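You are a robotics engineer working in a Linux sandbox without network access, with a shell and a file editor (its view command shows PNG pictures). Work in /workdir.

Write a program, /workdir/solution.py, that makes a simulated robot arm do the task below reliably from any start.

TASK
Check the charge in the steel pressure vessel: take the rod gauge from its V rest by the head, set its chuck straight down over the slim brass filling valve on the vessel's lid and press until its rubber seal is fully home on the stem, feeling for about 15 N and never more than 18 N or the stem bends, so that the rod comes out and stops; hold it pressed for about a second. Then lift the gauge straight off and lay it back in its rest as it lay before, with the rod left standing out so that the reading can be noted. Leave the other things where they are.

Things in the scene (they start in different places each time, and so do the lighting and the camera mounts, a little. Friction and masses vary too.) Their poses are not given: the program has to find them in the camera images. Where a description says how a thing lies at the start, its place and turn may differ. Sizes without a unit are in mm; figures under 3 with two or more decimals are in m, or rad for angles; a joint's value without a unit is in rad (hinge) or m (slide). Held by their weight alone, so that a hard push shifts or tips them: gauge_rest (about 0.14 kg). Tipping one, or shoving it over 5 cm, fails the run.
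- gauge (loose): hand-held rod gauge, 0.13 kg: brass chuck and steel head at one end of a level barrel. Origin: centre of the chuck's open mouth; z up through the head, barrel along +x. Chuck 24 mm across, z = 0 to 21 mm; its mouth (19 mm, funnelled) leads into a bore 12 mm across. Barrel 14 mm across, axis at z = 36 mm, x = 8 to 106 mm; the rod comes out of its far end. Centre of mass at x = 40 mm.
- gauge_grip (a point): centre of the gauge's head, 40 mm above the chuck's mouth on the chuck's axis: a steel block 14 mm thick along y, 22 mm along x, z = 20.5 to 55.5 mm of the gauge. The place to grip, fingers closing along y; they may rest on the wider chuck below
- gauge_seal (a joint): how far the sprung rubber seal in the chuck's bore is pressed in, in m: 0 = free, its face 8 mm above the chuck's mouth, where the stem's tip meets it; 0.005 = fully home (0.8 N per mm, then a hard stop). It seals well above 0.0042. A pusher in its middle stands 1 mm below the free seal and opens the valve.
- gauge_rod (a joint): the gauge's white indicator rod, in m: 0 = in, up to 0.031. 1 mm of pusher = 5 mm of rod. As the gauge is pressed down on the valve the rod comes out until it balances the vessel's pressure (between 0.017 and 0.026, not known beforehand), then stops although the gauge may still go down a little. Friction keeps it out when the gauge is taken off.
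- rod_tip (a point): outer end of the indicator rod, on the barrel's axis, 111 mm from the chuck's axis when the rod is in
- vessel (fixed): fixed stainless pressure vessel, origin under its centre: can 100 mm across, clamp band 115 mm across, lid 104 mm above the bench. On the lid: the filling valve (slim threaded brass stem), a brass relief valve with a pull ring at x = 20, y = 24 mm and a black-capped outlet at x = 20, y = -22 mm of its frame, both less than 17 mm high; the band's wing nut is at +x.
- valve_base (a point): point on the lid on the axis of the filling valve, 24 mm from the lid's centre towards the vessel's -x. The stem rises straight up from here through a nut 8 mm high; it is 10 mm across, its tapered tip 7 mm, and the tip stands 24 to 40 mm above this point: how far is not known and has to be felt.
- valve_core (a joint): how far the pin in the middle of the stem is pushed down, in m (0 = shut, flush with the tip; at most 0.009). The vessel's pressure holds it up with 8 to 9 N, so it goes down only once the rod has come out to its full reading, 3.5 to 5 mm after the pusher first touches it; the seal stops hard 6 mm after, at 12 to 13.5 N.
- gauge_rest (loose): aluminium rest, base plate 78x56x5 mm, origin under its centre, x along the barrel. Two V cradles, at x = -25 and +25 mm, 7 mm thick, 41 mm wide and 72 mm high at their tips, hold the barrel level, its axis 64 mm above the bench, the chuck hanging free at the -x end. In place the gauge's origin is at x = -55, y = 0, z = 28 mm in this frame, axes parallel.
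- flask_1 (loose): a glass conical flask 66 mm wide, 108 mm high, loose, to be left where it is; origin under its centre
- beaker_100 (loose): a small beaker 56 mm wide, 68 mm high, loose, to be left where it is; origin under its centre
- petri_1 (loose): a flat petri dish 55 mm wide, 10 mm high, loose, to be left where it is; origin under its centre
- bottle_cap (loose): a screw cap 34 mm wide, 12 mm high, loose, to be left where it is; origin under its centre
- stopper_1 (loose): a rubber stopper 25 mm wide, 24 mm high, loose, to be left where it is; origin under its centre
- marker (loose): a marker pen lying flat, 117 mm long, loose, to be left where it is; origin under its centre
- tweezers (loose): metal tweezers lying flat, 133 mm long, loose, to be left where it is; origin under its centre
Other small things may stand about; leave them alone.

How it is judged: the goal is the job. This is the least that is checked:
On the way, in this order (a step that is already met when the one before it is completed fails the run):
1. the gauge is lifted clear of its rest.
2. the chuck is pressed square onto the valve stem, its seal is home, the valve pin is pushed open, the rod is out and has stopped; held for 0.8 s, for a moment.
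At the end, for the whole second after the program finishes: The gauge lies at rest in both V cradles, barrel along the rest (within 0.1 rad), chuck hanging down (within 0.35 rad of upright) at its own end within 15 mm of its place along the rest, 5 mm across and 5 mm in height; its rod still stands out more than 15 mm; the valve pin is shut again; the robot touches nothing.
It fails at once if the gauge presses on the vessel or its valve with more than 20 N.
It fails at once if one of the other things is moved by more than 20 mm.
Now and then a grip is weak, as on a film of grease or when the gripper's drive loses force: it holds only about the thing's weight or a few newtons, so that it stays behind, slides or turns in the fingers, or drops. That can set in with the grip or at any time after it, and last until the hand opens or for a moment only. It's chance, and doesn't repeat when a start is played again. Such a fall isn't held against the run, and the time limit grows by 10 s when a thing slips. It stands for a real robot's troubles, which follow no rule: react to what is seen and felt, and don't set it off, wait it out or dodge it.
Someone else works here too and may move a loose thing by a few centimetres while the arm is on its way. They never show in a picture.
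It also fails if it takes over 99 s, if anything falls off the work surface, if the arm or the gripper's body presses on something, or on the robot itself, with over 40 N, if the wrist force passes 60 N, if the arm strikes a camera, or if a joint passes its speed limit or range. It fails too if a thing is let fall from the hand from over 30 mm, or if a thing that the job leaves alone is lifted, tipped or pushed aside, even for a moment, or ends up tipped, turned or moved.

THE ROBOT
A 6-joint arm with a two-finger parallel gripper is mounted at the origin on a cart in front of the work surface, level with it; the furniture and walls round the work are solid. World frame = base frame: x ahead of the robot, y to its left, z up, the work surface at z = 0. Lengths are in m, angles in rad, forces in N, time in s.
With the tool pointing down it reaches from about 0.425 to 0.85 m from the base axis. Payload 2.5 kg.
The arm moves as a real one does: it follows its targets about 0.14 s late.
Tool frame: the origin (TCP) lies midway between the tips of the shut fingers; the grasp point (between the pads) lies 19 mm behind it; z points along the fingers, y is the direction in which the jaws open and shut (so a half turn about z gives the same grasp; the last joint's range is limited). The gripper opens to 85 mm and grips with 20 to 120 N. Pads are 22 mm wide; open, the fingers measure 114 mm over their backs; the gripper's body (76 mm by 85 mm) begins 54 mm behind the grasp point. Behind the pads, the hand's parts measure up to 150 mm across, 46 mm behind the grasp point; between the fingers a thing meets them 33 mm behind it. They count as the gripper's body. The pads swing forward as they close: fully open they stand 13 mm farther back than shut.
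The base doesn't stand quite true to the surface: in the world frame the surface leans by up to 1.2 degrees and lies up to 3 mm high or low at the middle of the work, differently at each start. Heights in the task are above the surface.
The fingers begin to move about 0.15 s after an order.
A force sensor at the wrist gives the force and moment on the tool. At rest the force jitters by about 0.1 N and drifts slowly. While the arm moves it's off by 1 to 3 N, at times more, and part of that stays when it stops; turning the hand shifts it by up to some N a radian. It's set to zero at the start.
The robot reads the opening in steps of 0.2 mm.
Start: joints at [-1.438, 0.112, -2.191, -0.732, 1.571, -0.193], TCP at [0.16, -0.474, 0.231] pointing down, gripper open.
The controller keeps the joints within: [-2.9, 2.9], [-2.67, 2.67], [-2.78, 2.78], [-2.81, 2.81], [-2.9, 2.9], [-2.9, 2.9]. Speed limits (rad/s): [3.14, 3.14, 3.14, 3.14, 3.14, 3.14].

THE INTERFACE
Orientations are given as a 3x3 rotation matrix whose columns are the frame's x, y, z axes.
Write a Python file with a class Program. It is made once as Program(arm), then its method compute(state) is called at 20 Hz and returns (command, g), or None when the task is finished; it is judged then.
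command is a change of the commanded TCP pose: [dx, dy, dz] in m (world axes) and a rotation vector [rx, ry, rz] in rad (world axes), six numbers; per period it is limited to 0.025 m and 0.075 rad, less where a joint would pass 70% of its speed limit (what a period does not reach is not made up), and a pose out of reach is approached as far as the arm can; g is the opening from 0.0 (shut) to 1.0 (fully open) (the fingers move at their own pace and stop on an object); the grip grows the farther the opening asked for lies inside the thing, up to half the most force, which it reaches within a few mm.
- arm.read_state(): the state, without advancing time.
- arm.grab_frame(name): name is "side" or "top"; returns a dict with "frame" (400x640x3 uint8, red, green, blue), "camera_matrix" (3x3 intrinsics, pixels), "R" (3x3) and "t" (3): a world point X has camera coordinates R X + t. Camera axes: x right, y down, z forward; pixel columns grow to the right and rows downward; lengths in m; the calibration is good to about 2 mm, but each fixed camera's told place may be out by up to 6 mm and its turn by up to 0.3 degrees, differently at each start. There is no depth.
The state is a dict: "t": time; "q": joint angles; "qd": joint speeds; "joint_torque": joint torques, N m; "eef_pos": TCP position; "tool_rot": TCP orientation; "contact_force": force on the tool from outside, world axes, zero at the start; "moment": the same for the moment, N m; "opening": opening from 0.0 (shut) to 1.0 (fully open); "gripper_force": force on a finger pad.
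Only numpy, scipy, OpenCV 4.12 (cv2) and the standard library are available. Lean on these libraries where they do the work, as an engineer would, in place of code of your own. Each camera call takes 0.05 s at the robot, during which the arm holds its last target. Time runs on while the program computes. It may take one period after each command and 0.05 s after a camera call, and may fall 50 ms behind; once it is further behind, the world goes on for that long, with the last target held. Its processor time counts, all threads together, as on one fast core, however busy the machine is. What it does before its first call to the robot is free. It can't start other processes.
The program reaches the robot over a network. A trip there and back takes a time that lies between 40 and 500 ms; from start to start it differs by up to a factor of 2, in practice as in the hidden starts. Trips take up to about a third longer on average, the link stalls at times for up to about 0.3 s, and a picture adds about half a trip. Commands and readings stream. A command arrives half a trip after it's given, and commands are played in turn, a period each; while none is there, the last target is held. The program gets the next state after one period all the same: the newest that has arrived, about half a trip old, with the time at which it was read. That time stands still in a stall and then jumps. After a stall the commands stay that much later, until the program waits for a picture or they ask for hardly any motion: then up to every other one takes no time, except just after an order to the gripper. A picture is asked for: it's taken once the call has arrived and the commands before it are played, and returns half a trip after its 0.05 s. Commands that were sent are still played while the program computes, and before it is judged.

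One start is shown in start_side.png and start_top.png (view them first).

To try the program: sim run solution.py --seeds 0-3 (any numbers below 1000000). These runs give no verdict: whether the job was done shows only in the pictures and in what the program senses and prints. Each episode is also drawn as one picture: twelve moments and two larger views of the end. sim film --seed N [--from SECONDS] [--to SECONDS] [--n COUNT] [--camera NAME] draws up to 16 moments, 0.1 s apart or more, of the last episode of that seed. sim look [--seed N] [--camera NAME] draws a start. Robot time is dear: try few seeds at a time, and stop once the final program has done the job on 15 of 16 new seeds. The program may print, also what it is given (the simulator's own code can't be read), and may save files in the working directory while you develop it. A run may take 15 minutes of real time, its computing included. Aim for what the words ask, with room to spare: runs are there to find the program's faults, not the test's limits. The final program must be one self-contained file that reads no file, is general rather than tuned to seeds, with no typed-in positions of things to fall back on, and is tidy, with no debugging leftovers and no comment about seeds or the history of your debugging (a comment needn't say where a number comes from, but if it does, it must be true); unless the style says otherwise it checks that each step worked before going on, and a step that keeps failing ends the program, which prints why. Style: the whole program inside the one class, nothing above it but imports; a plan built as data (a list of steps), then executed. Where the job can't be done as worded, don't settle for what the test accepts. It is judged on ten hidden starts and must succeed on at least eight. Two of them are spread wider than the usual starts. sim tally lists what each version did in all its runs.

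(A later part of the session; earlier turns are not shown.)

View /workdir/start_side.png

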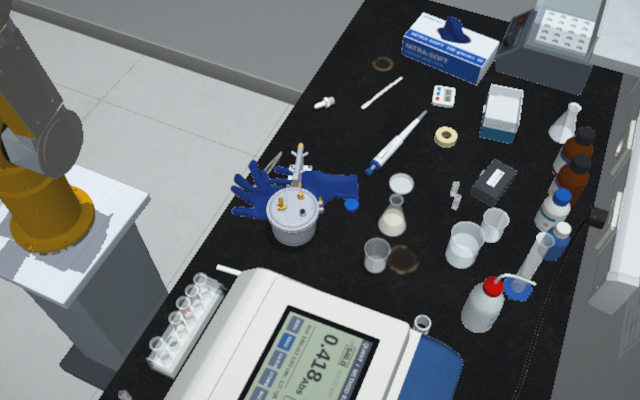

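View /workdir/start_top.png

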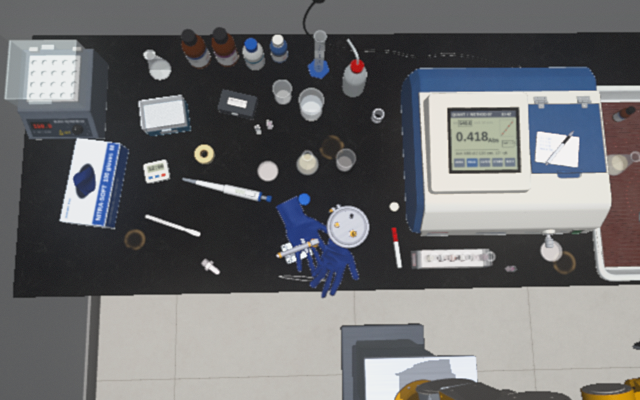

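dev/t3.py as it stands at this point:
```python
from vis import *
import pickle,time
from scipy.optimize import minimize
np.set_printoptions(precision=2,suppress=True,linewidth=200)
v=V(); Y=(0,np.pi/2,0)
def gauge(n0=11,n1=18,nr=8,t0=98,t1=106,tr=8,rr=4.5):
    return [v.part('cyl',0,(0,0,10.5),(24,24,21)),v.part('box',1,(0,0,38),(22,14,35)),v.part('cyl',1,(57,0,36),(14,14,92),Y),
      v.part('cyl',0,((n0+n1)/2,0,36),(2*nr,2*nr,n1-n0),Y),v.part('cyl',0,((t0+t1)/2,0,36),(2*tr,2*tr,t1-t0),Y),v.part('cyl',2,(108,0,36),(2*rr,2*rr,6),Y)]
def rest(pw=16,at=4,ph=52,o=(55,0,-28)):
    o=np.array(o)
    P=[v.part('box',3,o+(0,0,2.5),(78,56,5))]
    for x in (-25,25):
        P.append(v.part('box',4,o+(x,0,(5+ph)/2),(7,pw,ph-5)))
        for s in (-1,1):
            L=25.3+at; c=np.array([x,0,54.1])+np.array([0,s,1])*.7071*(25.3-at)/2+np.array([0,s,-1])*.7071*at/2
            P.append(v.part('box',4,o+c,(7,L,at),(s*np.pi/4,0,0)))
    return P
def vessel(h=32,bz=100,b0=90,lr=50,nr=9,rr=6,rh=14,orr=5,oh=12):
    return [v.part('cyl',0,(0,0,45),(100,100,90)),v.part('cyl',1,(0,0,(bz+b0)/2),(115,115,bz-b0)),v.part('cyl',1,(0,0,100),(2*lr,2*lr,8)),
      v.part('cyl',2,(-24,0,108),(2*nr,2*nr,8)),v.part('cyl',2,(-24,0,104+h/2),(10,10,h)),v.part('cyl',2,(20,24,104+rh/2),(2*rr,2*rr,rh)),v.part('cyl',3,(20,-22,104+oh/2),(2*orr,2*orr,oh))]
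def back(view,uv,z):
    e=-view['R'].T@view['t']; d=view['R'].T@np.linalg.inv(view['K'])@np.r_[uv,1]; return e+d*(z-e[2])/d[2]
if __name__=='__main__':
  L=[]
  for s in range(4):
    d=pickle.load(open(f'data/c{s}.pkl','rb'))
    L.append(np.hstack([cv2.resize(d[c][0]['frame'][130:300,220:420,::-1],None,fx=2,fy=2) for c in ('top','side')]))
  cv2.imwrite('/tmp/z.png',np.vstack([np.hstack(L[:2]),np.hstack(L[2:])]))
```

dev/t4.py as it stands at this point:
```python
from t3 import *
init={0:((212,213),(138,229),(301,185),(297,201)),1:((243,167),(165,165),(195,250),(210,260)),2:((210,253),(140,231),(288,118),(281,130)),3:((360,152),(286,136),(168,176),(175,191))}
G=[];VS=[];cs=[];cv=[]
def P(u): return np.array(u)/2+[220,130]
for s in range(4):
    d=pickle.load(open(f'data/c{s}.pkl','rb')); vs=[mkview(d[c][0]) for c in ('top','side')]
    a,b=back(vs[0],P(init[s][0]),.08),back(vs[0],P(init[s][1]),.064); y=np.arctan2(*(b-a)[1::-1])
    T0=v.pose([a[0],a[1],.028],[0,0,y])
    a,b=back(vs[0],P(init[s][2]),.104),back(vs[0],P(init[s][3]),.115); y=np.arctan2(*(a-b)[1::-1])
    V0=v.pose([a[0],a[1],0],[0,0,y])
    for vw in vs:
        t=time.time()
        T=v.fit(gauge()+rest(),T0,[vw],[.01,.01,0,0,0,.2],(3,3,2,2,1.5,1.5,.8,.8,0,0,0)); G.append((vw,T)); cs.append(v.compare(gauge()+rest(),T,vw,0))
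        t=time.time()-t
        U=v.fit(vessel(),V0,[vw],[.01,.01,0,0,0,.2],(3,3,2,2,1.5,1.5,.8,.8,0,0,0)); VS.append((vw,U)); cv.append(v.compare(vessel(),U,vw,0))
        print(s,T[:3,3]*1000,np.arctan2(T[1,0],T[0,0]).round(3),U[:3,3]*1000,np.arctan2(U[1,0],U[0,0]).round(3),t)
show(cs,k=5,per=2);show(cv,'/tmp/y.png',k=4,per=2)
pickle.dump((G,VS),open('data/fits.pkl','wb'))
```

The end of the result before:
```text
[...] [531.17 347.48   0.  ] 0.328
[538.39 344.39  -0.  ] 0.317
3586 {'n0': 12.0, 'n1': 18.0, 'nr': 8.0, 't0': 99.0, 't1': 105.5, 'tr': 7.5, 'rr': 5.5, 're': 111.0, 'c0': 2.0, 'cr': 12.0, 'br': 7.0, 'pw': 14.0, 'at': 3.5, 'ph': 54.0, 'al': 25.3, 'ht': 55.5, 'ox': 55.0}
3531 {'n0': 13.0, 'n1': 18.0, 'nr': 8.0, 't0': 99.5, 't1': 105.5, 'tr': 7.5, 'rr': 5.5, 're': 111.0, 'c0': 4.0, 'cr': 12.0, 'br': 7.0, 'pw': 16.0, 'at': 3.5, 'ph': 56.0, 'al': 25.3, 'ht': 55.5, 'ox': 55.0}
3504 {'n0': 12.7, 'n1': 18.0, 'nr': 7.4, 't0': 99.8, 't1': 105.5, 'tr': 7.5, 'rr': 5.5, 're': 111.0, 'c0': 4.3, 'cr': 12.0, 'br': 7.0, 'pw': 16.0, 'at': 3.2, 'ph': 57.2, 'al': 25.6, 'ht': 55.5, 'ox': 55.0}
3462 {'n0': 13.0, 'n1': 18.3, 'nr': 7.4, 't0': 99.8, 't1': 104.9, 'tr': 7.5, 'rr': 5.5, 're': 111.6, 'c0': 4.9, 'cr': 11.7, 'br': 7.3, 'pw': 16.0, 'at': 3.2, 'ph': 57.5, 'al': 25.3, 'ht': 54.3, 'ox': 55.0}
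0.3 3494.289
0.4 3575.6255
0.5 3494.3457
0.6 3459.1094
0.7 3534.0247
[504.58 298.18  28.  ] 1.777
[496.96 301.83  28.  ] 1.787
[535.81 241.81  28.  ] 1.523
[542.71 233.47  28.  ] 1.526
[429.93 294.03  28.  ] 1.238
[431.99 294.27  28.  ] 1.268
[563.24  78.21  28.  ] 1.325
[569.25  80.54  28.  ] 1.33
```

```bash
cd /workdir; cat > solution.py <<'E'
import cv2
import numpy as np
from scipy.ndimage import map_coordinates
from scipy.optimize import least_squares
from scipy.spatial.transform import Rotation


class Program:
    """Reads the vessel's pressure with the rod gauge and lays the gauge back in its rest.

    Poses are 4x4 matrices in m. Shapes and probe points are written in mm. Steps are
    generators that yield one command per period and raise Failed when a check fails.
    """

    class Failed(Exception):
        """A step did not work. `resume` names the step to go on with, if not the usual one."""

        def __init__(self, why, resume=None):
            super().__init__(why)
            self.resume = resume

    PERIOD = 0.05
    TRIES = 3                  # failures of one step that end the program
    TRANSIT_Z = 0.36           # TCP height over the instruments on the bench
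    HOVER_Z = 0.17             # lowest point of hand or gauge over the vessel and the glassware
    TIP_Z = 0.025              # fingertips in the gauge's frame: just above the chuck
    OPEN = 0.034 / 0.085       # clears head and chuck, and keeps the hand narrow
    PRESS_N = 15.0
    HOLD_S = 1.3
    BRASS, STEEL, WHITE, PLATE, CRADLE, BLACK, GROOVE = range(7)

    def __init__(self, arm):
        self.arm = arm
        self.state = None
        self.tool = None           # commanded TCP pose
        self.opening = 1.0
        self.in_hand = None        # pose of the gauge in the tool's frame while it is held
        self.gauge = self.rest = self.vessel = None
        self.stem = None           # height of the stem as seen
        self.sightings = []        # (view, 'gauge' or 'vessel', pixel), for the calibration
        self.corrections = {}
        self.has_reading = False
        self.seat = self.pose((-0.055, 0, 0.028))
        # name, action, step to go on with if it works, step to go on with if it fails
        self.plan = [
            ("survey", self.survey, "calibrate", "survey"),
            ("calibrate", self.calibrate, "grip", "calibrate"),
            ("grip", self.grip, "lift", "search"),
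            ("lift", self.lift, "aim", "search"),
            ("aim", self.aim, "press", "lay back"),
            ("press", self.press, "read", "aim"),
            ("read", self.read, "lay back", "aim"),
            ("lay back", self.lay_back, "search", "lay back"),
            ("search", self.search, "grip", "search"),
        ]
        self.commands = self.execute()

    def compute(self, state):
        self.state = state
        if self.tool is None:
            self.tool = self.measured()
        command = next(self.commands, None)
        return None if command is None else (command, self.opening)

    def execute(self):
        steps = {name: step for name, *step in self.plan}
        failures = dict.fromkeys(steps, 0)
        name = self.plan[0][0]
        while name != "done":
            action, onward, fallback = steps[name]
            try:
                name = (yield from action()) or onward
            except self.Failed as failure:
                failures[name] += 1
                print(f"{self.state['t']:.1f} s, {name}: {failure}")
                if failures[name] >= self.TRIES:
                    print(f"Giving up: '{name}' failed {self.TRIES} times.")
                    return
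                name = failure.resume or fallback
        print(f"{self.state['t']:.1f} s: the gauge is back in its rest with the rod out.")

    # ------------------------------------------------------------------ steps

    def survey(self):
        """Find vessel and gauge in each camera, with the arm still out of the way."""
        yield from self.wait(0.05)
        top, side = self.look()
        self.sightings = []
        for name, shape, probes, anchor in (
                ("vessel", self.vessel_shape(), self.vessel_probes(), (-24, 0, 112)),
                ("gauge", self.seated_shape(), self.gauge_probes(), (102.5, 0, 40))):
            height = self.seat[2, 3] if name == "gauge" else 0.0
            turns = self.poses(turn=np.outer(np.arange(0, 2 * np.pi, 0.03), (0, 0, 1)))
            spots = self.on_plane(top, self.brass_spots(top), height + anchor[2] / 1000)
            spots = spots[abs(np.hypot(*spots[:, :2].T) - 0.62) < 0.3]
            T, score = self.best(probes, self.anchored(turns, anchor, spots), [top])
            if score < 0.1:
                raise self.Failed(f"cannot see the {name}")
            for view in (top, side):
                seen, _ = self.best(probes, self.shifted(T, 0.018, 0.0015), [view])
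                seen = self.fit(shape, seen, [view], (0.005, 0.005, 0, 0, 0, 0.05))
                self.sightings.append((view, name, self.project(view, self.at(seen, self.mark(name)))))
                if view is top:
                    setattr(self, name, seen)

    def calibrate(self):
        """Correct the cameras by the wrist, held over the gauge, and fix the things' places."""
        over = self.grasp_pose()
        yield from self.move(self.at_height(self.tool, self.TRANSIT_Z))
        self.opening = self.OPEN
        yield from self.move(self.at_height(over, self.TRANSIT_Z), speed=0.45)
        yield from self.move(self.at_height(over, self.HOVER_Z))
        yield from self.settle()
        top, side = self.look()
        self.adjust([(top, *self.find_rim(top, 0.2785, 0.0318, whole=True)),
                     (side, *self.find_rim(side, 0.1736, 0.0315, whole=False))])
        self.measure_stem(self.corrected(self.sightings[1][0]))

    def grip(self):
        """Close the fingers on the head, after a last look that the gauge is still there."""
        self.opening = self.OPEN
        yield from self.travel(self.raised(self.grasp_pose(), 0.055))
        yield from self.settle()
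        views = self.look()
        seen = self.fit(self.seated_shape(), self.gauge, views, (0.003, 0.003, 0, 0, 0, 0.02))
        if self.gap(seen, self.gauge) > 0.004 or not self.confirmed(seen, views):
            raise self.Failed("the gauge is no longer where it was seen")
        grasp = self.grasp_pose()
        yield from self.move(self.raised(grasp, 0.04))
        yield from self.move(grasp, speed=0.04, limit=6.0)
        yield from self.settle()
        width = yield from self.jaws(0.0)
        if not 0.011 < width < 0.018:
            yield from self.jaws(self.OPEN)
            raise self.Failed(f"the fingers closed to {width * 1000:.0f} mm, not on the head")
        self.in_hand = np.linalg.inv(self.measured()) @ self.gauge

    def lift(self):
        """Lift a little, see that the gauge came along level, then lift it clear."""
        start = self.tool.copy()
        yield from self.move(self.raised(start, 0.02), speed=0.05)
        yield from self.settle()
        if not self.check_hold(self.look()):
            yield from self.move(start, speed=0.03)
            yield from self.release()
            raise self.Failed("the gauge slipped in the fingers")

    def aim(self):
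        """Hold the chuck just over the stem, judged in the same pictures as the valve was."""
        for _ in range(2):
            yield from self.travel(self.valve_pose(0.016) @ np.linalg.inv(self.in_hand))
            yield from self.settle()
            if not self.check_hold(self.look()):
                raise self.Failed("the gauge slipped in the fingers")
            if self.gap(self.tool @ self.in_hand, self.valve_pose(0.016)) < 0.005:
                return

    def press(self):
        """Feel down onto the stem, yielding sideways, and hold the seal home."""
        start = self.valve_pose(0.004) @ np.linalg.inv(self.in_hand)
        yield from self.move(start, speed=0.02)
        yield from self.settle()
        zero = yield from self.mean_force()
        held, trace = 0.0, []
        began = self.state["t"]
        while held < self.HOLD_S and self.state["t"] - began < 25:
            force = self.state["contact_force"] - zero
            lateral = force[:2] * max(0, 1 - 0.6 / (np.linalg.norm(force[:2]) + 1e-9))
            down = np.clip(0.1 * (self.PRESS_N - force[2]), -1, 1.5)
            yield self.step(np.r_[np.clip(0.4 * lateral, -2, 2), -down] / 1000 * self.PERIOD)
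            held = held + self.PERIOD if force[2] > self.PRESS_N - 0.7 else 0.0
        yield from self.move(self.raised(self.tool, 0.03), speed=0.02)

    def read(self):
        """See that the rod stands out."""
        yield from self.settle()
        views = self.look()
        self.check_hold(views)
        self.has_reading = True

    def lay_back(self):
        """Lower the barrel into the cradles until they are felt, and let go."""
        def seated():
            return self.rest @ self.seat @ np.linalg.inv(self.in_hand)

        yield from self.travel(self.raised(seated(), 0.12))
        yield from self.settle()
        views = self.look()
        self.check_hold(views)
        yield from self.move(self.raised(seated(), 0.025))
        yield from self.move(self.raised(seated(), 0.005), speed=0.04)
        yield from self.settle()
        zero = yield from self.mean_force()
        while (self.state["contact_force"] - zero)[2] < 1.2:
            if self.tool[2, 3] < seated()[2, 3] - 0.008:
                break
            yield self.step((0, 0, -0.003 * self.PERIOD))
        yield from self.release()

    def search(self):
        yield from self.travel(self.lookout())
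        yield from self.settle()
        self.look()
        return "done"

    # ------------------------------------------------------------------ parts of steps

    def grasp_pose(self):
        """TCP pose on the head; of the two turns the one farther from the last joint's ends."""
        T = self.gauge @ self.pose((0, 0, self.TIP_Z), (np.pi, 0, 0))
        if T[:2, 0] @ T[:2, 3] < -0.6 * np.hypot(*T[:2, 3]):
            T = T @ self.pose(turn=(0, 0, np.pi))
        return T

    def valve_pose(self, above):
        """Pose of the gauge with its mouth this far above the stem's tip."""
        T = self.rest.copy()
        T[:3, 3] = self.at(self.vessel, (-24, 0, 104)) + (0, 0, self.stem + above)
        return T

    def lookout(self):
        """A TCP pose from which the arm hides the rest from neither camera."""
        T = self.at_height(self.tool, self.HOVER_Z + 0.04)
        angle = np.arctan2(self.rest[1, 3], self.rest[0, 3]) + 0.35
        T[:2, 3] = np.hypot(*self.rest[:2, 3]) * np.array([np.cos(angle), np.sin(angle)])
        return T

    def release(self):
        self.in_hand = None
        yield from self.jaws(self.OPEN)
        yield from self.move(self.raised(self.tool, 0.04), speed=0.08)

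    def check_hold(self, views):
        """Measure how the gauge sits in the hand; True if it is still level."""
        T = self.measured() @ self.in_hand
        seen = self.fit(self.gauge_shape(), T, views, (0.003, 0.002, 0.002, 0, 0.03, 0))
        print("hold", (np.linalg.inv(T) @ seen)[:3, 3] * 1000, seen[2, 0], self.confirmed(seen, views))
        self.in_hand = np.linalg.inv(self.measured()) @ seen
        return True

    # ------------------------------------------------------------------ motion

    def measured(self):
        T = np.eye(4)
        T[:3, :3], T[:3, 3] = self.state["tool_rot"], self.state["eef_pos"]
        return T

    def step(self, shift=(0, 0, 0), turn=(0, 0, 0)):
        """One period's command; keeps the commanded pose up to date."""
        self.tool = self.tool.copy()
        self.tool[:3, 3] += shift
        self.tool[:3, :3] = Rotation.from_rotvec(turn).as_matrix() @ self.tool[:3, :3]
        return np.r_[shift, turn]

    def wait(self, seconds):
        for _ in range(round(seconds / self.PERIOD)):
            yield self.step()

    def settle(self):
        """Wait until the arm has caught up, and take its pose as the commanded one."""
        yield from self.wait(0.3)
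        recent = {}
        for _ in range(50):
            recent[self.state["t"]] = self.state["eef_pos"]
            last = np.array(list(recent.values())[-4:])
            if len(last) == 4 and np.ptp(last, axis=0).max() < 0.0003 \
                    and self.gap(self.measured(), self.tool) < 0.012:
                break
            yield self.step()
        self.tool = self.measured()

    def move(self, goal, speed=0.3, limit=15.0):
        """Go smoothly to a pose, on an arc about the base; stop if the force rises by `limit`."""
        def polar(T):
            angle = np.arctan2(T[1, 3], T[0, 3])
            return angle, self.pose(turn=(0, 0, -angle)) @ T

        (a0, A), (a1, B) = polar(self.tool), polar(goal)
        turn = Rotation.from_matrix(B[:3, :3] @ A[:3, :3].T).as_rotvec()
        length = np.hypot(self.gap(A, B), (a1 - a0) * A[0, 3])
        angle = max(np.linalg.norm(turn), np.linalg.norm(turn + (0, 0, a1 - a0)))
        seconds = max(1.5 * length / speed, 1.5 * angle / 1.3, 2.2 * np.sqrt(length), self.PERIOD)
        count = int(np.ceil(seconds / self.PERIOD))
        zero = self.state["contact_force"]
        for u in np.arange(1, count + 1) / count:
            u = u * u * (3 - 2 * u)
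            T = self.pose((1 - u) * A[:3, 3] + u * B[:3, 3], u * turn)
            T[:3, :3] = T[:3, :3] @ A[:3, :3]
            T = self.pose(turn=(0, 0, a0 + u * (a1 - a0))) @ T
            yield self.step(T[:3, 3] - self.tool[:3, 3],
                            Rotation.from_matrix(T[:3, :3] @ self.tool[:3, :3].T).as_rotvec())

    def travel(self, goal):
        """Go to a pose by way of a height that clears everything near the work."""
        if np.linalg.norm(goal[:2, 3] - self.tool[:2, 3]) > 0.012:
            clear = self.HOVER_Z + (0 if self.in_hand is None else self.TIP_Z)
            if self.tool[2, 3] < clear - 0.005:
                yield from self.move(self.at_height(self.tool, clear))
            yield from self.move(self.at_height(goal, max(clear, goal[2, 3])))
        yield from self.move(goal)

    def jaws(self, opening):
        """Order an opening and return the width at which the fingers stop."""
        self.opening = opening
        before, widths = self.state["opening"], {}
        for _ in range(40):
            yield self.step()
            widths[self.state["t"]] = self.state["opening"]
            last = list(widths.values())[-4:]
            if len(last) == 4 and np.ptp(last) < 0.004 and abs(last[-1] - before) > 0.02:
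                break
        return self.state["opening"] * 0.085

    def mean_force(self):
        readings = []
        for _ in range(6):
            yield self.step()
            readings.append(self.state["contact_force"])
        return np.mean(readings, axis=0)

    # ------------------------------------------------------------------ poses

    @staticmethod
    def poses(place=(0, 0, 0), turn=(0, 0, 0)):
        place, turn = np.broadcast_arrays(np.atleast_2d(place), np.atleast_2d(turn))
        T = np.tile(np.eye(4), (len(place), 1, 1))
        T[:, :3, :3], T[:, :3, 3] = Rotation.from_rotvec(turn.astype(float)).as_matrix(), place
        return T

    def pose(self, place=(0, 0, 0), turn=(0, 0, 0)):
        return self.poses(place, turn)[0]

    @staticmethod
    def at(T, point_mm):
        return T[..., :3, :3] @ np.divide(point_mm, 1000) + T[..., :3, 3]

    @staticmethod
    def gap(A, B):
        return np.linalg.norm(A[:3, 3] - B[:3, 3])

    def raised(self, T, dz):
        return self.pose((0, 0, dz)) @ T

    def at_height(self, T, z):
        return self.raised(T, z - T[2, 3])

    def shifted(self, T, reach, pitch):
        """Copies of a pose on a level grid around it."""
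        ticks = np.arange(-reach, reach + pitch / 2, pitch)
        return self.poses([(x, y, 0) for x in ticks for y in ticks]) @ T

    def anchored(self, turns, anchor, spots):
        """Every one of the turns, placed with its anchor point on every one of the spots."""
        T = np.tile(turns, (len(spots), 1, 1, 1))
        T[..., :3, 3] = spots[:, None] - self.at(turns, anchor)
        return T.reshape(-1, 4, 4)

    # ------------------------------------------------------------------ shapes

    def solid(self, kind, material, centre, size, turn=(0, 0, 0)):
        """A box, or a cylinder along its own z, as the map from the one that spans -1 to 1."""
        T = self.pose(np.divide(centre, 1000), turn)
        T[:3, :3] *= np.divide(size, 2000)
        return kind, material, T

    def post(self, material, x, y, z0, z1, across):
        return self.solid("round", material, (x, y, (z0 + z1) / 2), (across, across, z1 - z0))

    def gauge_shape(self, rod=0.0):
        def tube(material, x0, x1, across):
            return self.solid("round", material, ((x0 + x1) / 2, 0, 36), (across, across, x1 - x0),
                              (0, np.pi / 2, 0))

        return [self.post(self.BRASS, 0, 0, 4, 21, 24), tube(self.BRASS, 13, 18, 15.2),
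                tube(self.BRASS, 99.5, 105.5, 15.2), tube(self.STEEL, 8, 100, 14),
                self.solid("box", self.STEEL, (0, 0, 38), (22, 14, 35)),
                tube(self.WHITE, 105, 111 + rod * 1000, 10)]

    def rest_shape(self):
        shape = [self.solid("box", self.PLATE, (0, 0, 2.5), (78, 56, 5))]
        for x in (-25, 25):
            shape.append(self.solid("box", self.CRADLE, (x, 0, 30), (7, 16, 50)))
            for side in (-1, 1):
                shape.append(self.solid("box", self.CRADLE, (x, 9 * side, 60.6), (7, 29, 3.5),
                                        (side * np.pi / 4, 0, 0)))
        return shape

    def seated_shape(self):
        """The gauge with its rest under it, in the gauge's frame."""
        back = np.linalg.inv(self.seat)
        return self.gauge_shape() + [(kind, m, back @ T) for kind, m, T in self.rest_shape()]

    def vessel_shape(self, stem=0.028):
        tip = 104 + stem * 1000
        return [self.post(self.CRADLE, 0, 0, 65, 95, 100), self.post(self.STEEL, 0, 0, 90, 100.3, 115),
                self.post(self.GROOVE, 0, 0, 100, 100.6, 101.5), self.post(self.STEEL, 0, 0, 100, 104, 91.5),
                self.post(self.BRASS, -24, 0, 104, 112, 18), self.post(self.BRASS, -24, 0, 112, tip - 2, 10),
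                self.post(self.BRASS, -24, 0, tip - 2, tip, 7), self.post(self.BRASS, 20, 24, 104, 118, 13),
                self.post(self.BLACK, 20, -22, 105, 117.5, 11)]

    def arm_shape(self):
        """Generous outlines of hand and forearm in the world, for what they hide."""
        half = self.state["opening"] * 42.5
        hand = [self.solid("box", 0, (0, side * (half + 7), -23), (23, 14, 46)) for side in (-1, 1)]
        hand += [self.solid("box", 0, (0, 0, -58), (38, 2 * half + 70, 36)),
                 self.solid("box", 0, (0, 0, -95), (40, 136, 50)),
                 self.post(0, 0, 0, -174, -70, 86), self.post(0, 0, 0, -283, -174, 78)]
        tool = self.measured()
        wrist = self.pose(self.at(tool, (0, 0, -232)), (0, 0, self.state["q"][0]))
        kind, _, forearm = self.solid("round", 0, (-170, 0, 0), (90, 90, 340), (0, np.pi / 2, 0))
        return [(kind, 0, tool @ T) for kind, _, T in hand] + [(kind, 0, wrist @ forearm)]

    @staticmethod
    def mark(name):
        """The point of a thing that its outline in a picture fixes best."""
        return {"gauge": (45, 0, 36), "vessel": (0, 0, 102)}[name]

    @staticmethod
    def gauge_probes():
        """Groups of points, each with the kind of colour expected there."""
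        return [("brass", [(102.5, 0, 38)]),
                ("brass", [(15.5, 0, 38), (0, 0, 12), (-9, 0, 10), (0, 11, 14), (0, -11, 14)]),
                ("metal", [(x, 0, 38) for x in range(28, 95, 8)]),
                ("metal", [(x, 0, z) for x in (-5, 5) for z in (44, 52)]),
                ("other", [(x, y, 36) for x in (100, 108) for y in (-17, 17)])]

    @staticmethod
    def vessel_probes():
        ring = [(np.cos(a), np.sin(a)) for a in np.arange(0, 2 * np.pi, np.pi / 8)]
        return [("brass", [(-24 + 4 * c, 4 * s, 112) for c, s in ring[::4]]),
                ("brass", [(20, 24, 110)]), ("other", [(20, -22, 115)]),
                ("metal", [(53 * c, 53 * s, 100) for c, s in ring]),
                ("other", [(64 * c, 64 * s, 100) for c, s in ring])]

    # ------------------------------------------------------------------ cameras

    def look(self):
        """Take both pictures; the arm is to be at rest."""
        frames = {name: self.arm.grab_frame(name) for name in ("top", "side")}
        return [self.view(name, frame) for name, frame in frames.items()]

    def view(self, name, frame):
        image = frame["frame"].astype("f4")
        red, green, blue = cv2.split(image)
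        low = image.min(axis=2)
        brass = np.clip((0.9 * red - blue - 10) / 50, 0, 1) * (green > 0.55 * red)
        metal = np.clip((low - np.percentile(low[::4, ::4], 10) - 30) / 60, 0, 1) * (1 - brass)
        view = self.corrected(dict(
            name=name, image=image, brass=brass, metal=metal, other=1 - np.maximum(brass, metal),
            blue=cv2.dilate((blue > red + 35).astype("u1"), np.ones((3, 3))) > 0, tool=self.measured(),
            K=np.array(frame["camera_matrix"]), told=(np.array(frame["R"]), np.array(frame["t"]))))
        view["arm"] = self.draw(self.arm_shape(), np.eye(4), view, (0, 0, *low.shape[::-1]), 1)[0]
        return view

    def corrected(self, view, error=None):
        """The view with its camera shifted and turned by an error, by default the one found."""
        if error is None:
            error = self.corrections.get(view["name"], np.zeros(6))
        turn = Rotation.from_rotvec(error[3:]).as_matrix()
        R, t = view["told"]
        return dict(view, R=turn @ R, t=turn @ t + error[:3])

    @staticmethod
    def project(view, points):
        x = (points @ view["R"].T + view["t"]) @ view["K"].T
        return x[..., :2] / x[..., 2:]

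    @staticmethod
    def rays(view, pixels):
        """The camera's place, and the directions of the pixels at unit depth."""
        return -view["R"].T @ view["t"], np.c_[pixels, np.ones(len(pixels))] @ np.linalg.inv(view["K"]).T @ view["R"]

    def on_plane(self, view, pixels, z):
        eye, rays = self.rays(view, pixels)
        return eye + rays * (z - eye[2]) / rays[:, 2:]

    @staticmethod
    def sample(picture, pixels):
        return map_coordinates(picture, [pixels[..., 1], pixels[..., 0]], order=1)

    @staticmethod
    def brass_spots(view):
        """Centres of the small brass-coloured patches."""
        _, _, stats, centres = cv2.connectedComponentsWithStats((view["brass"] > 0.4).astype("u1"))
        return centres[(stats[:, cv2.CC_STAT_AREA] >= 2) & (stats[:, cv2.CC_STAT_AREA] < 250)]

    def find_rim(self, view, behind, radius, whole):
        """A bright round edge of the wrist, this far behind the TCP: its centre, and its pixel."""
        T = view["tool"]
        centre = T[:3, 3] - behind * T[:3, 2]
        angles = np.arange(0, 2 * np.pi, 0.07)
        outward = np.c_[np.cos(angles), np.sin(angles)] @ T[:3, :2].T
        if not whole:
            facing = outward @ (-view["R"].T @ view["t"] - centre)
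            outward = outward[facing > 0.25 * facing.max()]
        rim, middle = self.project(view, centre + radius * outward), self.project(view, centre)
        along = self.project(view, centre + radius * outward + 1e-4 * np.cross(T[:3, 2], outward)) - rim
        normal = along[:, ::-1] * (1, -1) / np.linalg.norm(along, axis=1, keepdims=True)
        normal *= 0.7 * np.sign(np.sum((rim - middle) * normal, axis=1, keepdims=True))
        shift, blue = np.zeros(2), view["image"][..., 2]
        for pitch, count in ((0.5, 18), (0.08, 8)):
            shifts = shift + pitch * np.mgrid[-count:count + 1, -count:count + 1].reshape(2, -1).T
            edge = rim + shifts[:, None]
            contrast = np.maximum(self.sample(blue, edge - normal) - self.sample(blue, edge + normal), 0)
            score = np.sqrt(contrast + 10).mean(axis=1)
            shift = shifts[score.argmax()]
        if score.max() < 4.5:
            raise self.Failed(f"cannot see the wrist in the {view['name']} camera")
        return centre, middle + shift

    def adjust(self, rims):
        """Solve for both cameras' errors and the things' places from all sightings."""
        start = {name: self.at(getattr(self, name), self.mark(name)) for name in ("gauge", "vessel")}
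        apart = np.linalg.norm(start["gauge"] - start["vessel"])

        def unpack(x):
            return dict(top=x[:6], side=x[6:12], gauge=x[12:15], vessel=x[15:])

        def residuals(x):
            e = unpack(x)
            seen = rims + [(view, start[name] + e[name], pixel) for view, name, pixel in self.sightings]
            errors = [(self.project(self.corrected(view, e[view["name"]]), point) - pixel) / 0.3
                      for view, point, pixel in seen]
            bench = ((e["gauge"][2] + e["vessel"][2]) / 2 / 0.0025,
                     (e["gauge"][2] - e["vessel"][2]) / (0.01 * apart))
            return np.concatenate(errors + [x[:12] / 0.0025, bench])

        solution = least_squares(residuals, np.zeros(18), x_scale=0.001)
        errors = unpack(solution.x)
        print("adjust", solution.x * 1000, solution.cost)
        self.corrections = {name: errors[name] for name in ("top", "side")}
        self.gauge = self.pose(errors["gauge"]) @ self.gauge
        self.vessel = self.pose(errors["vessel"]) @ self.vessel
        self.rest = self.gauge @ np.linalg.inv(self.seat)

    def measure_stem(self, side):
        """The stem's height as far as it can be seen; it only shortens the slow approach."""
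        heights = np.arange(0.024, 0.0401, 0.001)
        box = self.frame(self.vessel_shape(heights[-1])[4:7], self.vessel, side, 3)
        misfit = []
        for height in heights:
            _, material, _ = self.draw(self.vessel_shape(height)[4:7], self.vessel, side, box, 3)
            cover = self.soften((material >= 0).astype("f4"), box, 0)
            misfit.append(np.sum((np.minimum(1.3 * cover, 1) - side["brass"][box[1]:box[3], box[0]:box[2]]) ** 2))
        self.stem = heights[np.argmin(misfit)]
        print("stem", self.stem)

    # ------------------------------------------------------------------ matching shapes to pictures

    def best(self, probes, poses, views):
        """The pose whose probe points best meet the colours expected, and its score."""
        score = np.ones(len(poses))
        for colour, points in probes:
            world = np.stack([self.at(poses, point) for point in points], axis=1)
            score *= np.mean([self.sample(view[colour], self.project(view, world)) for view in views], axis=(0, 2))
        if not len(score):
            return None, 0.0
        return poses[score.argmax()], score.max()

    def frame(self, shape, T, view, margin):
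        """The pixel box around a shape, kept inside the picture."""
        corners = np.array([(x, y, z, 1) for x in (-1, 1) for y in (-1, 1) for z in (-1, 1)]).T
        pixels = self.project(view, np.hstack([T @ P @ corners for _, _, P in shape])[:3].T)
        size = np.array(view["image"].shape[1::-1])
        low = np.clip(np.floor(pixels.min(axis=0)) - margin, 0, size - 2)
        return np.r_[low, np.clip(np.ceil(pixels.max(axis=0)) + margin + 1, low + 2, size)].astype(int)

    def draw(self, shape, T, view, box, fine):
        """Ray-cast a shape in a pixel box, fine x fine rays a pixel: depth, material, normal."""
        x0, y0, x1, y1 = box
        height, width = (y1 - y0) * fine, (x1 - x0) * fine
        depth, material = np.full((height, width), np.inf, "f4"), np.full((height, width), -1, "i1")
        normal = np.zeros((height, width, 3), "f4")
        u = x0 - 0.5 + (np.arange(width, dtype="f4") + 0.5) / fine
        v = y0 - 0.5 + (np.arange(height, dtype="f4") + 0.5) / fine
        eye, unproject = -view["R"].T @ view["t"], view["R"].T @ np.linalg.inv(view["K"])
        for kind, made_of, P in shape:
            a, b, c, d = np.clip((self.frame([(kind, made_of, P)], T, view, 0) - (x0, y0, x0, y0)) * fine,
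                                 0, (width, height, width, height))
            if a >= c or b >= d:
                continue
            inverse = np.linalg.inv(T @ P)[:3]
            origin, M = inverse @ np.r_[eye, 1], (inverse[:, :3] @ unproject)[:, :, None, None]
            ray = M[:, 0] * u[a:c] + M[:, 1] * v[b:d, None] + M[:, 2] + 1e-12
            middle, half = -origin[:, None, None] / ray, 1 / abs(ray)
            if kind == "round":
                square = ray[0] ** 2 + ray[1] ** 2
                middle[:2] = -(origin[0] * ray[0] + origin[1] * ray[1]) / square
                root = middle[0] ** 2 - (origin[0] ** 2 + origin[1] ** 2 - 1) / square
                half[:2] = np.sign(root) * np.sqrt(abs(root))
            entry = middle - half
            t = entry.max(axis=0)
            hit = (t < (middle + half).min(axis=0)) & (t < depth[b:d, a:c])
            if made_of == self.PLATE:      # gloves lying on the bench may cover it
                hit &= ~view["blue"][np.ix_(np.rint(v[b:d]).astype(int), np.rint(u[a:c]).astype(int))]
            n = ((origin[:, None] + ray[:, hit] * t[hit]) * (entry[:, hit] == t[hit])).T @ inverse[:, :3]
            depth[b:d, a:c][hit], material[b:d, a:c][hit] = t[hit], made_of
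            normal[b:d, a:c][hit] = n / np.linalg.norm(n, axis=1, keepdims=True)
        return depth, material, normal

    @staticmethod
    def blur(picture, sigma):
        return cv2.GaussianBlur(picture, (0, 0), sigma, borderType=cv2.BORDER_REPLICATE) if sigma else picture

    def soften(self, drawing, box, sigma):
        """Bring a drawing to the camera's pixel size and sharpness, and blur it by sigma more."""
        small = cv2.resize(drawing, (box[2] - box[0], box[3] - box[1]), interpolation=cv2.INTER_AREA)
        return self.blur(small, np.hypot(sigma, 0.6))

    def compare(self, shape, T, view, sigma=0.0):
        """Paint a shape over the background around it, in the colours that match the picture best."""
        box = self.frame(shape, T, view, 4 + 2 * sigma)
        window = np.s_[box[1]:box[3], box[0]:box[2]]
        depth, material, normal = self.draw(shape, T, view, box, 3)
        shading = np.dstack([np.ones_like(depth), np.maximum(normal[..., 2], 0), 0.3 * normal[..., :2]])
        materials = sorted({m for _, m, _ in shape})
        layers = np.dstack([self.soften(shading * (material == m)[..., None], box, sigma) for m in materials])
        cover = layers[..., ::4].sum(axis=2)
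        depth = self.soften(np.where(material >= 0, depth, 0), box, sigma)
        depth = self.blur(depth, 1.5) / (self.blur(cover, 1.5) + 1e-9)
        clear = self.blur((view["arm"][window] < depth).astype("f4"), 0.6 + sigma) < 0.1
        image = self.blur(view["image"][window], sigma)
        around = ((cover < 0.02) & clear).astype("f4")
        known = np.dstack([image * around[..., None], around])
        known = self.blur(known, 1.2 + sigma) + 1e-3 * self.blur(known, 3.6 + sigma)
        background = known[..., :3] / (known[..., 3:] + 1e-12)
        used = (cover >= 0.02) & clear
        A, wanted = layers[used], (image - background * (1 - cover[..., None]))[used]
        weight, ridge = np.ones(len(A)), np.diag(np.tile((1e-3, 0.05, 0.05, 0.05), len(materials)))
        for _ in range(2):
            colours = np.linalg.solve(A.T * weight @ A + ridge, A.T * weight @ wanted)
            error = wanted - A @ colours
            weight = 1 / (1 + np.mean(error ** 2, axis=1) / 30 ** 2)
        slopes = [(painted - background * covered[..., None])[used] for painted, covered
                  in zip(np.gradient(layers @ colours, axis=(1, 0)), np.gradient(cover, axis=(1, 0)))]
        pixels = np.argwhere(used)[:, ::-1] + box[:2]
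        return dict(error=error, weight=weight, slopes=slopes, pixels=pixels, depth=depth[used],
                    cover=dict(zip(materials, A[:, ::4].T)), plain=(image - background)[used])

    def fit(self, shape, start, views, spread):
        """Gauss-Newton on the pose, coarse to fine; `spread` is how far each axis may be off."""
        T, prior = start, np.diag(np.maximum(spread, 1e-6) ** -2.0)
        for sigma in (1.2, 1.2, 0.6, 0.6, 0, 0, 0, 0):
            offset = np.linalg.inv(start) @ T
            H, g = prior.copy(), -prior @ np.r_[offset[:3, 3], Rotation.from_matrix(offset[:3, :3]).as_rotvec()]
            for view in views:
                match = self.compare(shape, T, view, sigma)
                eye, rays = self.rays(view, match["pixels"])
                points = (eye + rays * match["depth"][:, None] - T[:3, 3]) @ T[:3, :3]
                flow = ((view["K"] @ view["R"])[:2] - match["pixels"][..., None] * view["R"][2]) @ T[:3, :3]
                G = np.stack(match["slopes"], axis=2) @ flow / match["depth"][:, None, None]
                J = -np.concatenate([G, np.cross(points[:, None], G)], axis=2).reshape(-1, 6)
                weight = np.repeat(match["weight"], 3) / 60 ** 2
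                H += J.T * weight @ J
                g += J.T * weight @ match["error"].ravel()
            change = np.linalg.solve(H, g)
            T = T @ self.pose(change[:3], change[3:])
            if sigma == 0 and np.linalg.norm(change[:3]) < 1e-4:
                break
        return T

    def confirmed(self, T, views):
        """Whether the gauge's brass parts that are in sight do show at this pose."""
        shape, shown = self.gauge_shape(), []
        for view in views:
            for index in range(3):
                marked = [(kind, self.BRASS if i == index else self.STEEL, P) for i, (kind, _, P) in enumerate(shape)]
                match = self.compare(marked, T, view)
                weight = match["cover"][self.BRASS] ** 2
                if weight.sum() > 3:
                    shown.append(weight @ view["brass"][tuple(match["pixels"].T[::-1])] / weight.sum())
        print("shown", np.round(shown, 2))
        return bool(shown) and np.mean(np.greater(shown, 0.45)) >= 0.5
E
cat > dev/wrap.txt <<'E'


import pickle, zlib, time
np.set_printoptions(precision=2, suppress=True, linewidth=200)
_Base = Program
class Program(_Base):
    def __init__(self, arm):
        self.log=[]; self.pics=[]; self.cur=''; self.key=None
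        super().__init__(arm)
        def named(n,a):
            def f():
                self.cur=n; print(f"[{self.state['t']:.1f}] {n}")
                return (yield from a())
            return f
        self.plan=[(n,named(n,a),*r) for n,a,*r in self.plan]
    def view(self,name,frame):
        if self.key is None:
            self.key='/workdir/dev/runs/%s_%08x.pkl'%(TAG,zlib.crc32(np.array(frame['t']).tobytes())); print(self.key)
            self.fh=open(self.key,'wb')
        pickle.dump(('pic',self.cur,name,frame,self.state,{k:getattr(self,k,None) for k in ('gauge','rest','vessel','in_hand','corrections','stem')}),self.fh)
        return super().view(name,frame)
    def compute(self,state):
        r=super().compute(state)
        if self.key: pickle.dump(('st',self.cur,state,self.tool,self.opening),self.fh); self.fh.flush()
        return r
E
cat > dev/go.sh <<'E'
#!/bin/bash
# usage: go.sh TAG SEEDS [extra]
cd /workdir; mkdir -p dev/runs
(cat solution.py; echo "TAG='$1'"; cat dev/wrap.txt; [ -n "$3" ] && cat $3) > dev/w.py
sim run dev/w.py --seeds $2 | tee dev/runs/$1.txt
E
chmod +x dev/go.sh
cat > dev/off.py <<'E'
import sys,pickle,time,numpy as np,cv2,glob
sys.path.insert(0,'/workdir')
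from solution import Program
np.set_printoptions(precision=2,suppress=True,linewidth=200)
class Arm:
    def __init__(s,f): s.f=f
    def grab_frame(s,n): return s.f[n]
def load(fn):
    L=[]
    with open(fn,'rb') as f:
        while 1:
            try: L.append(pickle.load(f))
            except Exception: return L
def overlay(p,view,items,box=None,k=6):
    if box is None: box=p.frame(*items[0],view,8)
    im=cv2.resize(view['image'][box[1]:box[3],box[0]:box[2],::-1].astype('u1'),None,fx=k,fy=k,interpolation=cv2.INTER_CUBIC)
    im=(255*(im/255.)**.75).astype('u1')
    for shape,T in items:
        m=p.draw(shape,T,view,box,k)[1]
        e=(m!=np.roll(m,1,0))|(m!=np.roll(m,1,1)); im[e]=(0,0,255)
    m=np.isfinite(cv2.resize(view['arm'][box[1]:box[3],box[0]:box[2]],None,fx=k,fy=k,interpolation=cv2.INTER_NEAREST))
    im[(m!=np.roll(m,1,0))|(m!=np.roll(m,1,1))]=(0,255,0)
    return im
def sheet(T,per,fn='/tmp/z.png'):
    h=max(t.shape[0] for t in T); w=max(t.shape[1] for t in T)
    T=[np.pad(t,((0,h-t.shape[0]),(0,w-t.shape[1]),(0,0))) for t in T]
    while len(T)%per: T.append(T[0]*0)
    cv2.imwrite(fn,np.vstack([np.hstack(T[i:i+per]) for i in range(0,len(T),per)]))
E
cat > dev/t6.py <<'E'
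from off import *
T=[]
for s in range(4):
    d=pickle.load(open(f'data/c{s}.pkl','rb')); p=Program(Arm({c:d[c][0] for c in ('top','side')})); p.state=d['st']; p.tool=p.measured()
    t=time.process_time(); list(p.survey()); t=time.process_time()-t
    if s<2:
        log,pics=pickle.load(open(f'data/ex{s+1}.pkl','rb')); n,f,st=pics[1 if s==0 else 7]; p.state=st; p.arm.f=f; top,side=p.look()
        p.adjust([(top, *p.find_rim(top, 0.2785, 0.0318, whole=True)),(side, *p.find_rim(side, 0.1736, 0.0315, whole=False))])
        T+=[overlay(p,p.corrected(v),[(p.arm_shape()[:6],np.eye(4))][:1],k=2) for v in (top,side)]
    else: p.adjust([])
    vs=[p.corrected(x[0]) for x in p.sightings[:2]]
    p.measure_stem(vs[1]); print(s,t,p.gauge[:3,3]*1000,p.vessel[:3,3]*1000,p.confirmed(p.gauge,vs))
    T+=[overlay(p,v,[x],k=5) for x in ((p.seated_shape(),p.gauge),(p.vessel_shape(p.stem),p.vessel)) for v in vs]
sheet(T,5)
E
cd dev; OMP_NUM_THREADS=1 python3 t6.py
```

View /tmp/z.png

```text
adjust [-0.02 -1.07  0.39  2.04  0.24  0.49 -0.17 -0.26  0.06  1.07 -1.03 -0.07 -4.56  0.37  1.9  -3.42  0.21  0.61] 1.7486676551947655
stem 0.024
shown [0.74 0.83 0.87 0.76 0.57]
0 1.20398685 [500.06 298.57  29.9 ] [537.1  177.2    0.61] True
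adjust [-3.02  1.95  0.78 -1.8  -2.48  0.09  0.57  1.66  0.14 -1.38  0.56 -0.19  4.29 -6.14  0.72  3.94 -6.48  0.49] 2.609175240321425
stem 0.03600000000000001
shown [0.75 0.91 0.79 0.91 0.58]
1 0.6618388279999996 [539.65 236.55  28.72] [426.23 302.96   0.49] True
adjust [ 0.1   0.32  0.12 -0.4   0.13  0.21  0.31 -0.04 -0.11  0.13  0.23 -0.12  0.73  0.2   0.13  1.1   0.22 -0.24] 0.0978422571943189
stem 0.03300000000000001
shown [0.75 0.84 0.95 0.86 0.79 0.85]
2 1.0006954829999994 [430.69 293.94  28.13] [615.88 178.93  -0.24] True
adjust [ 0.22  0.81 -0.65 -1.    0.5  -0.36  0.88  0.71  0.75 -1.37  1.27  0.31  1.77  1.46  0.91  2.7   0.57 -1.82] 1.9513261051326798
stem 0.03300000000000001
shown [0.85 0.74 0.73 0.35 0.62 0.71]
3 0.5852319599999998 [565.99  81.32  28.91] [533.89 348.12  -1.82] True
```

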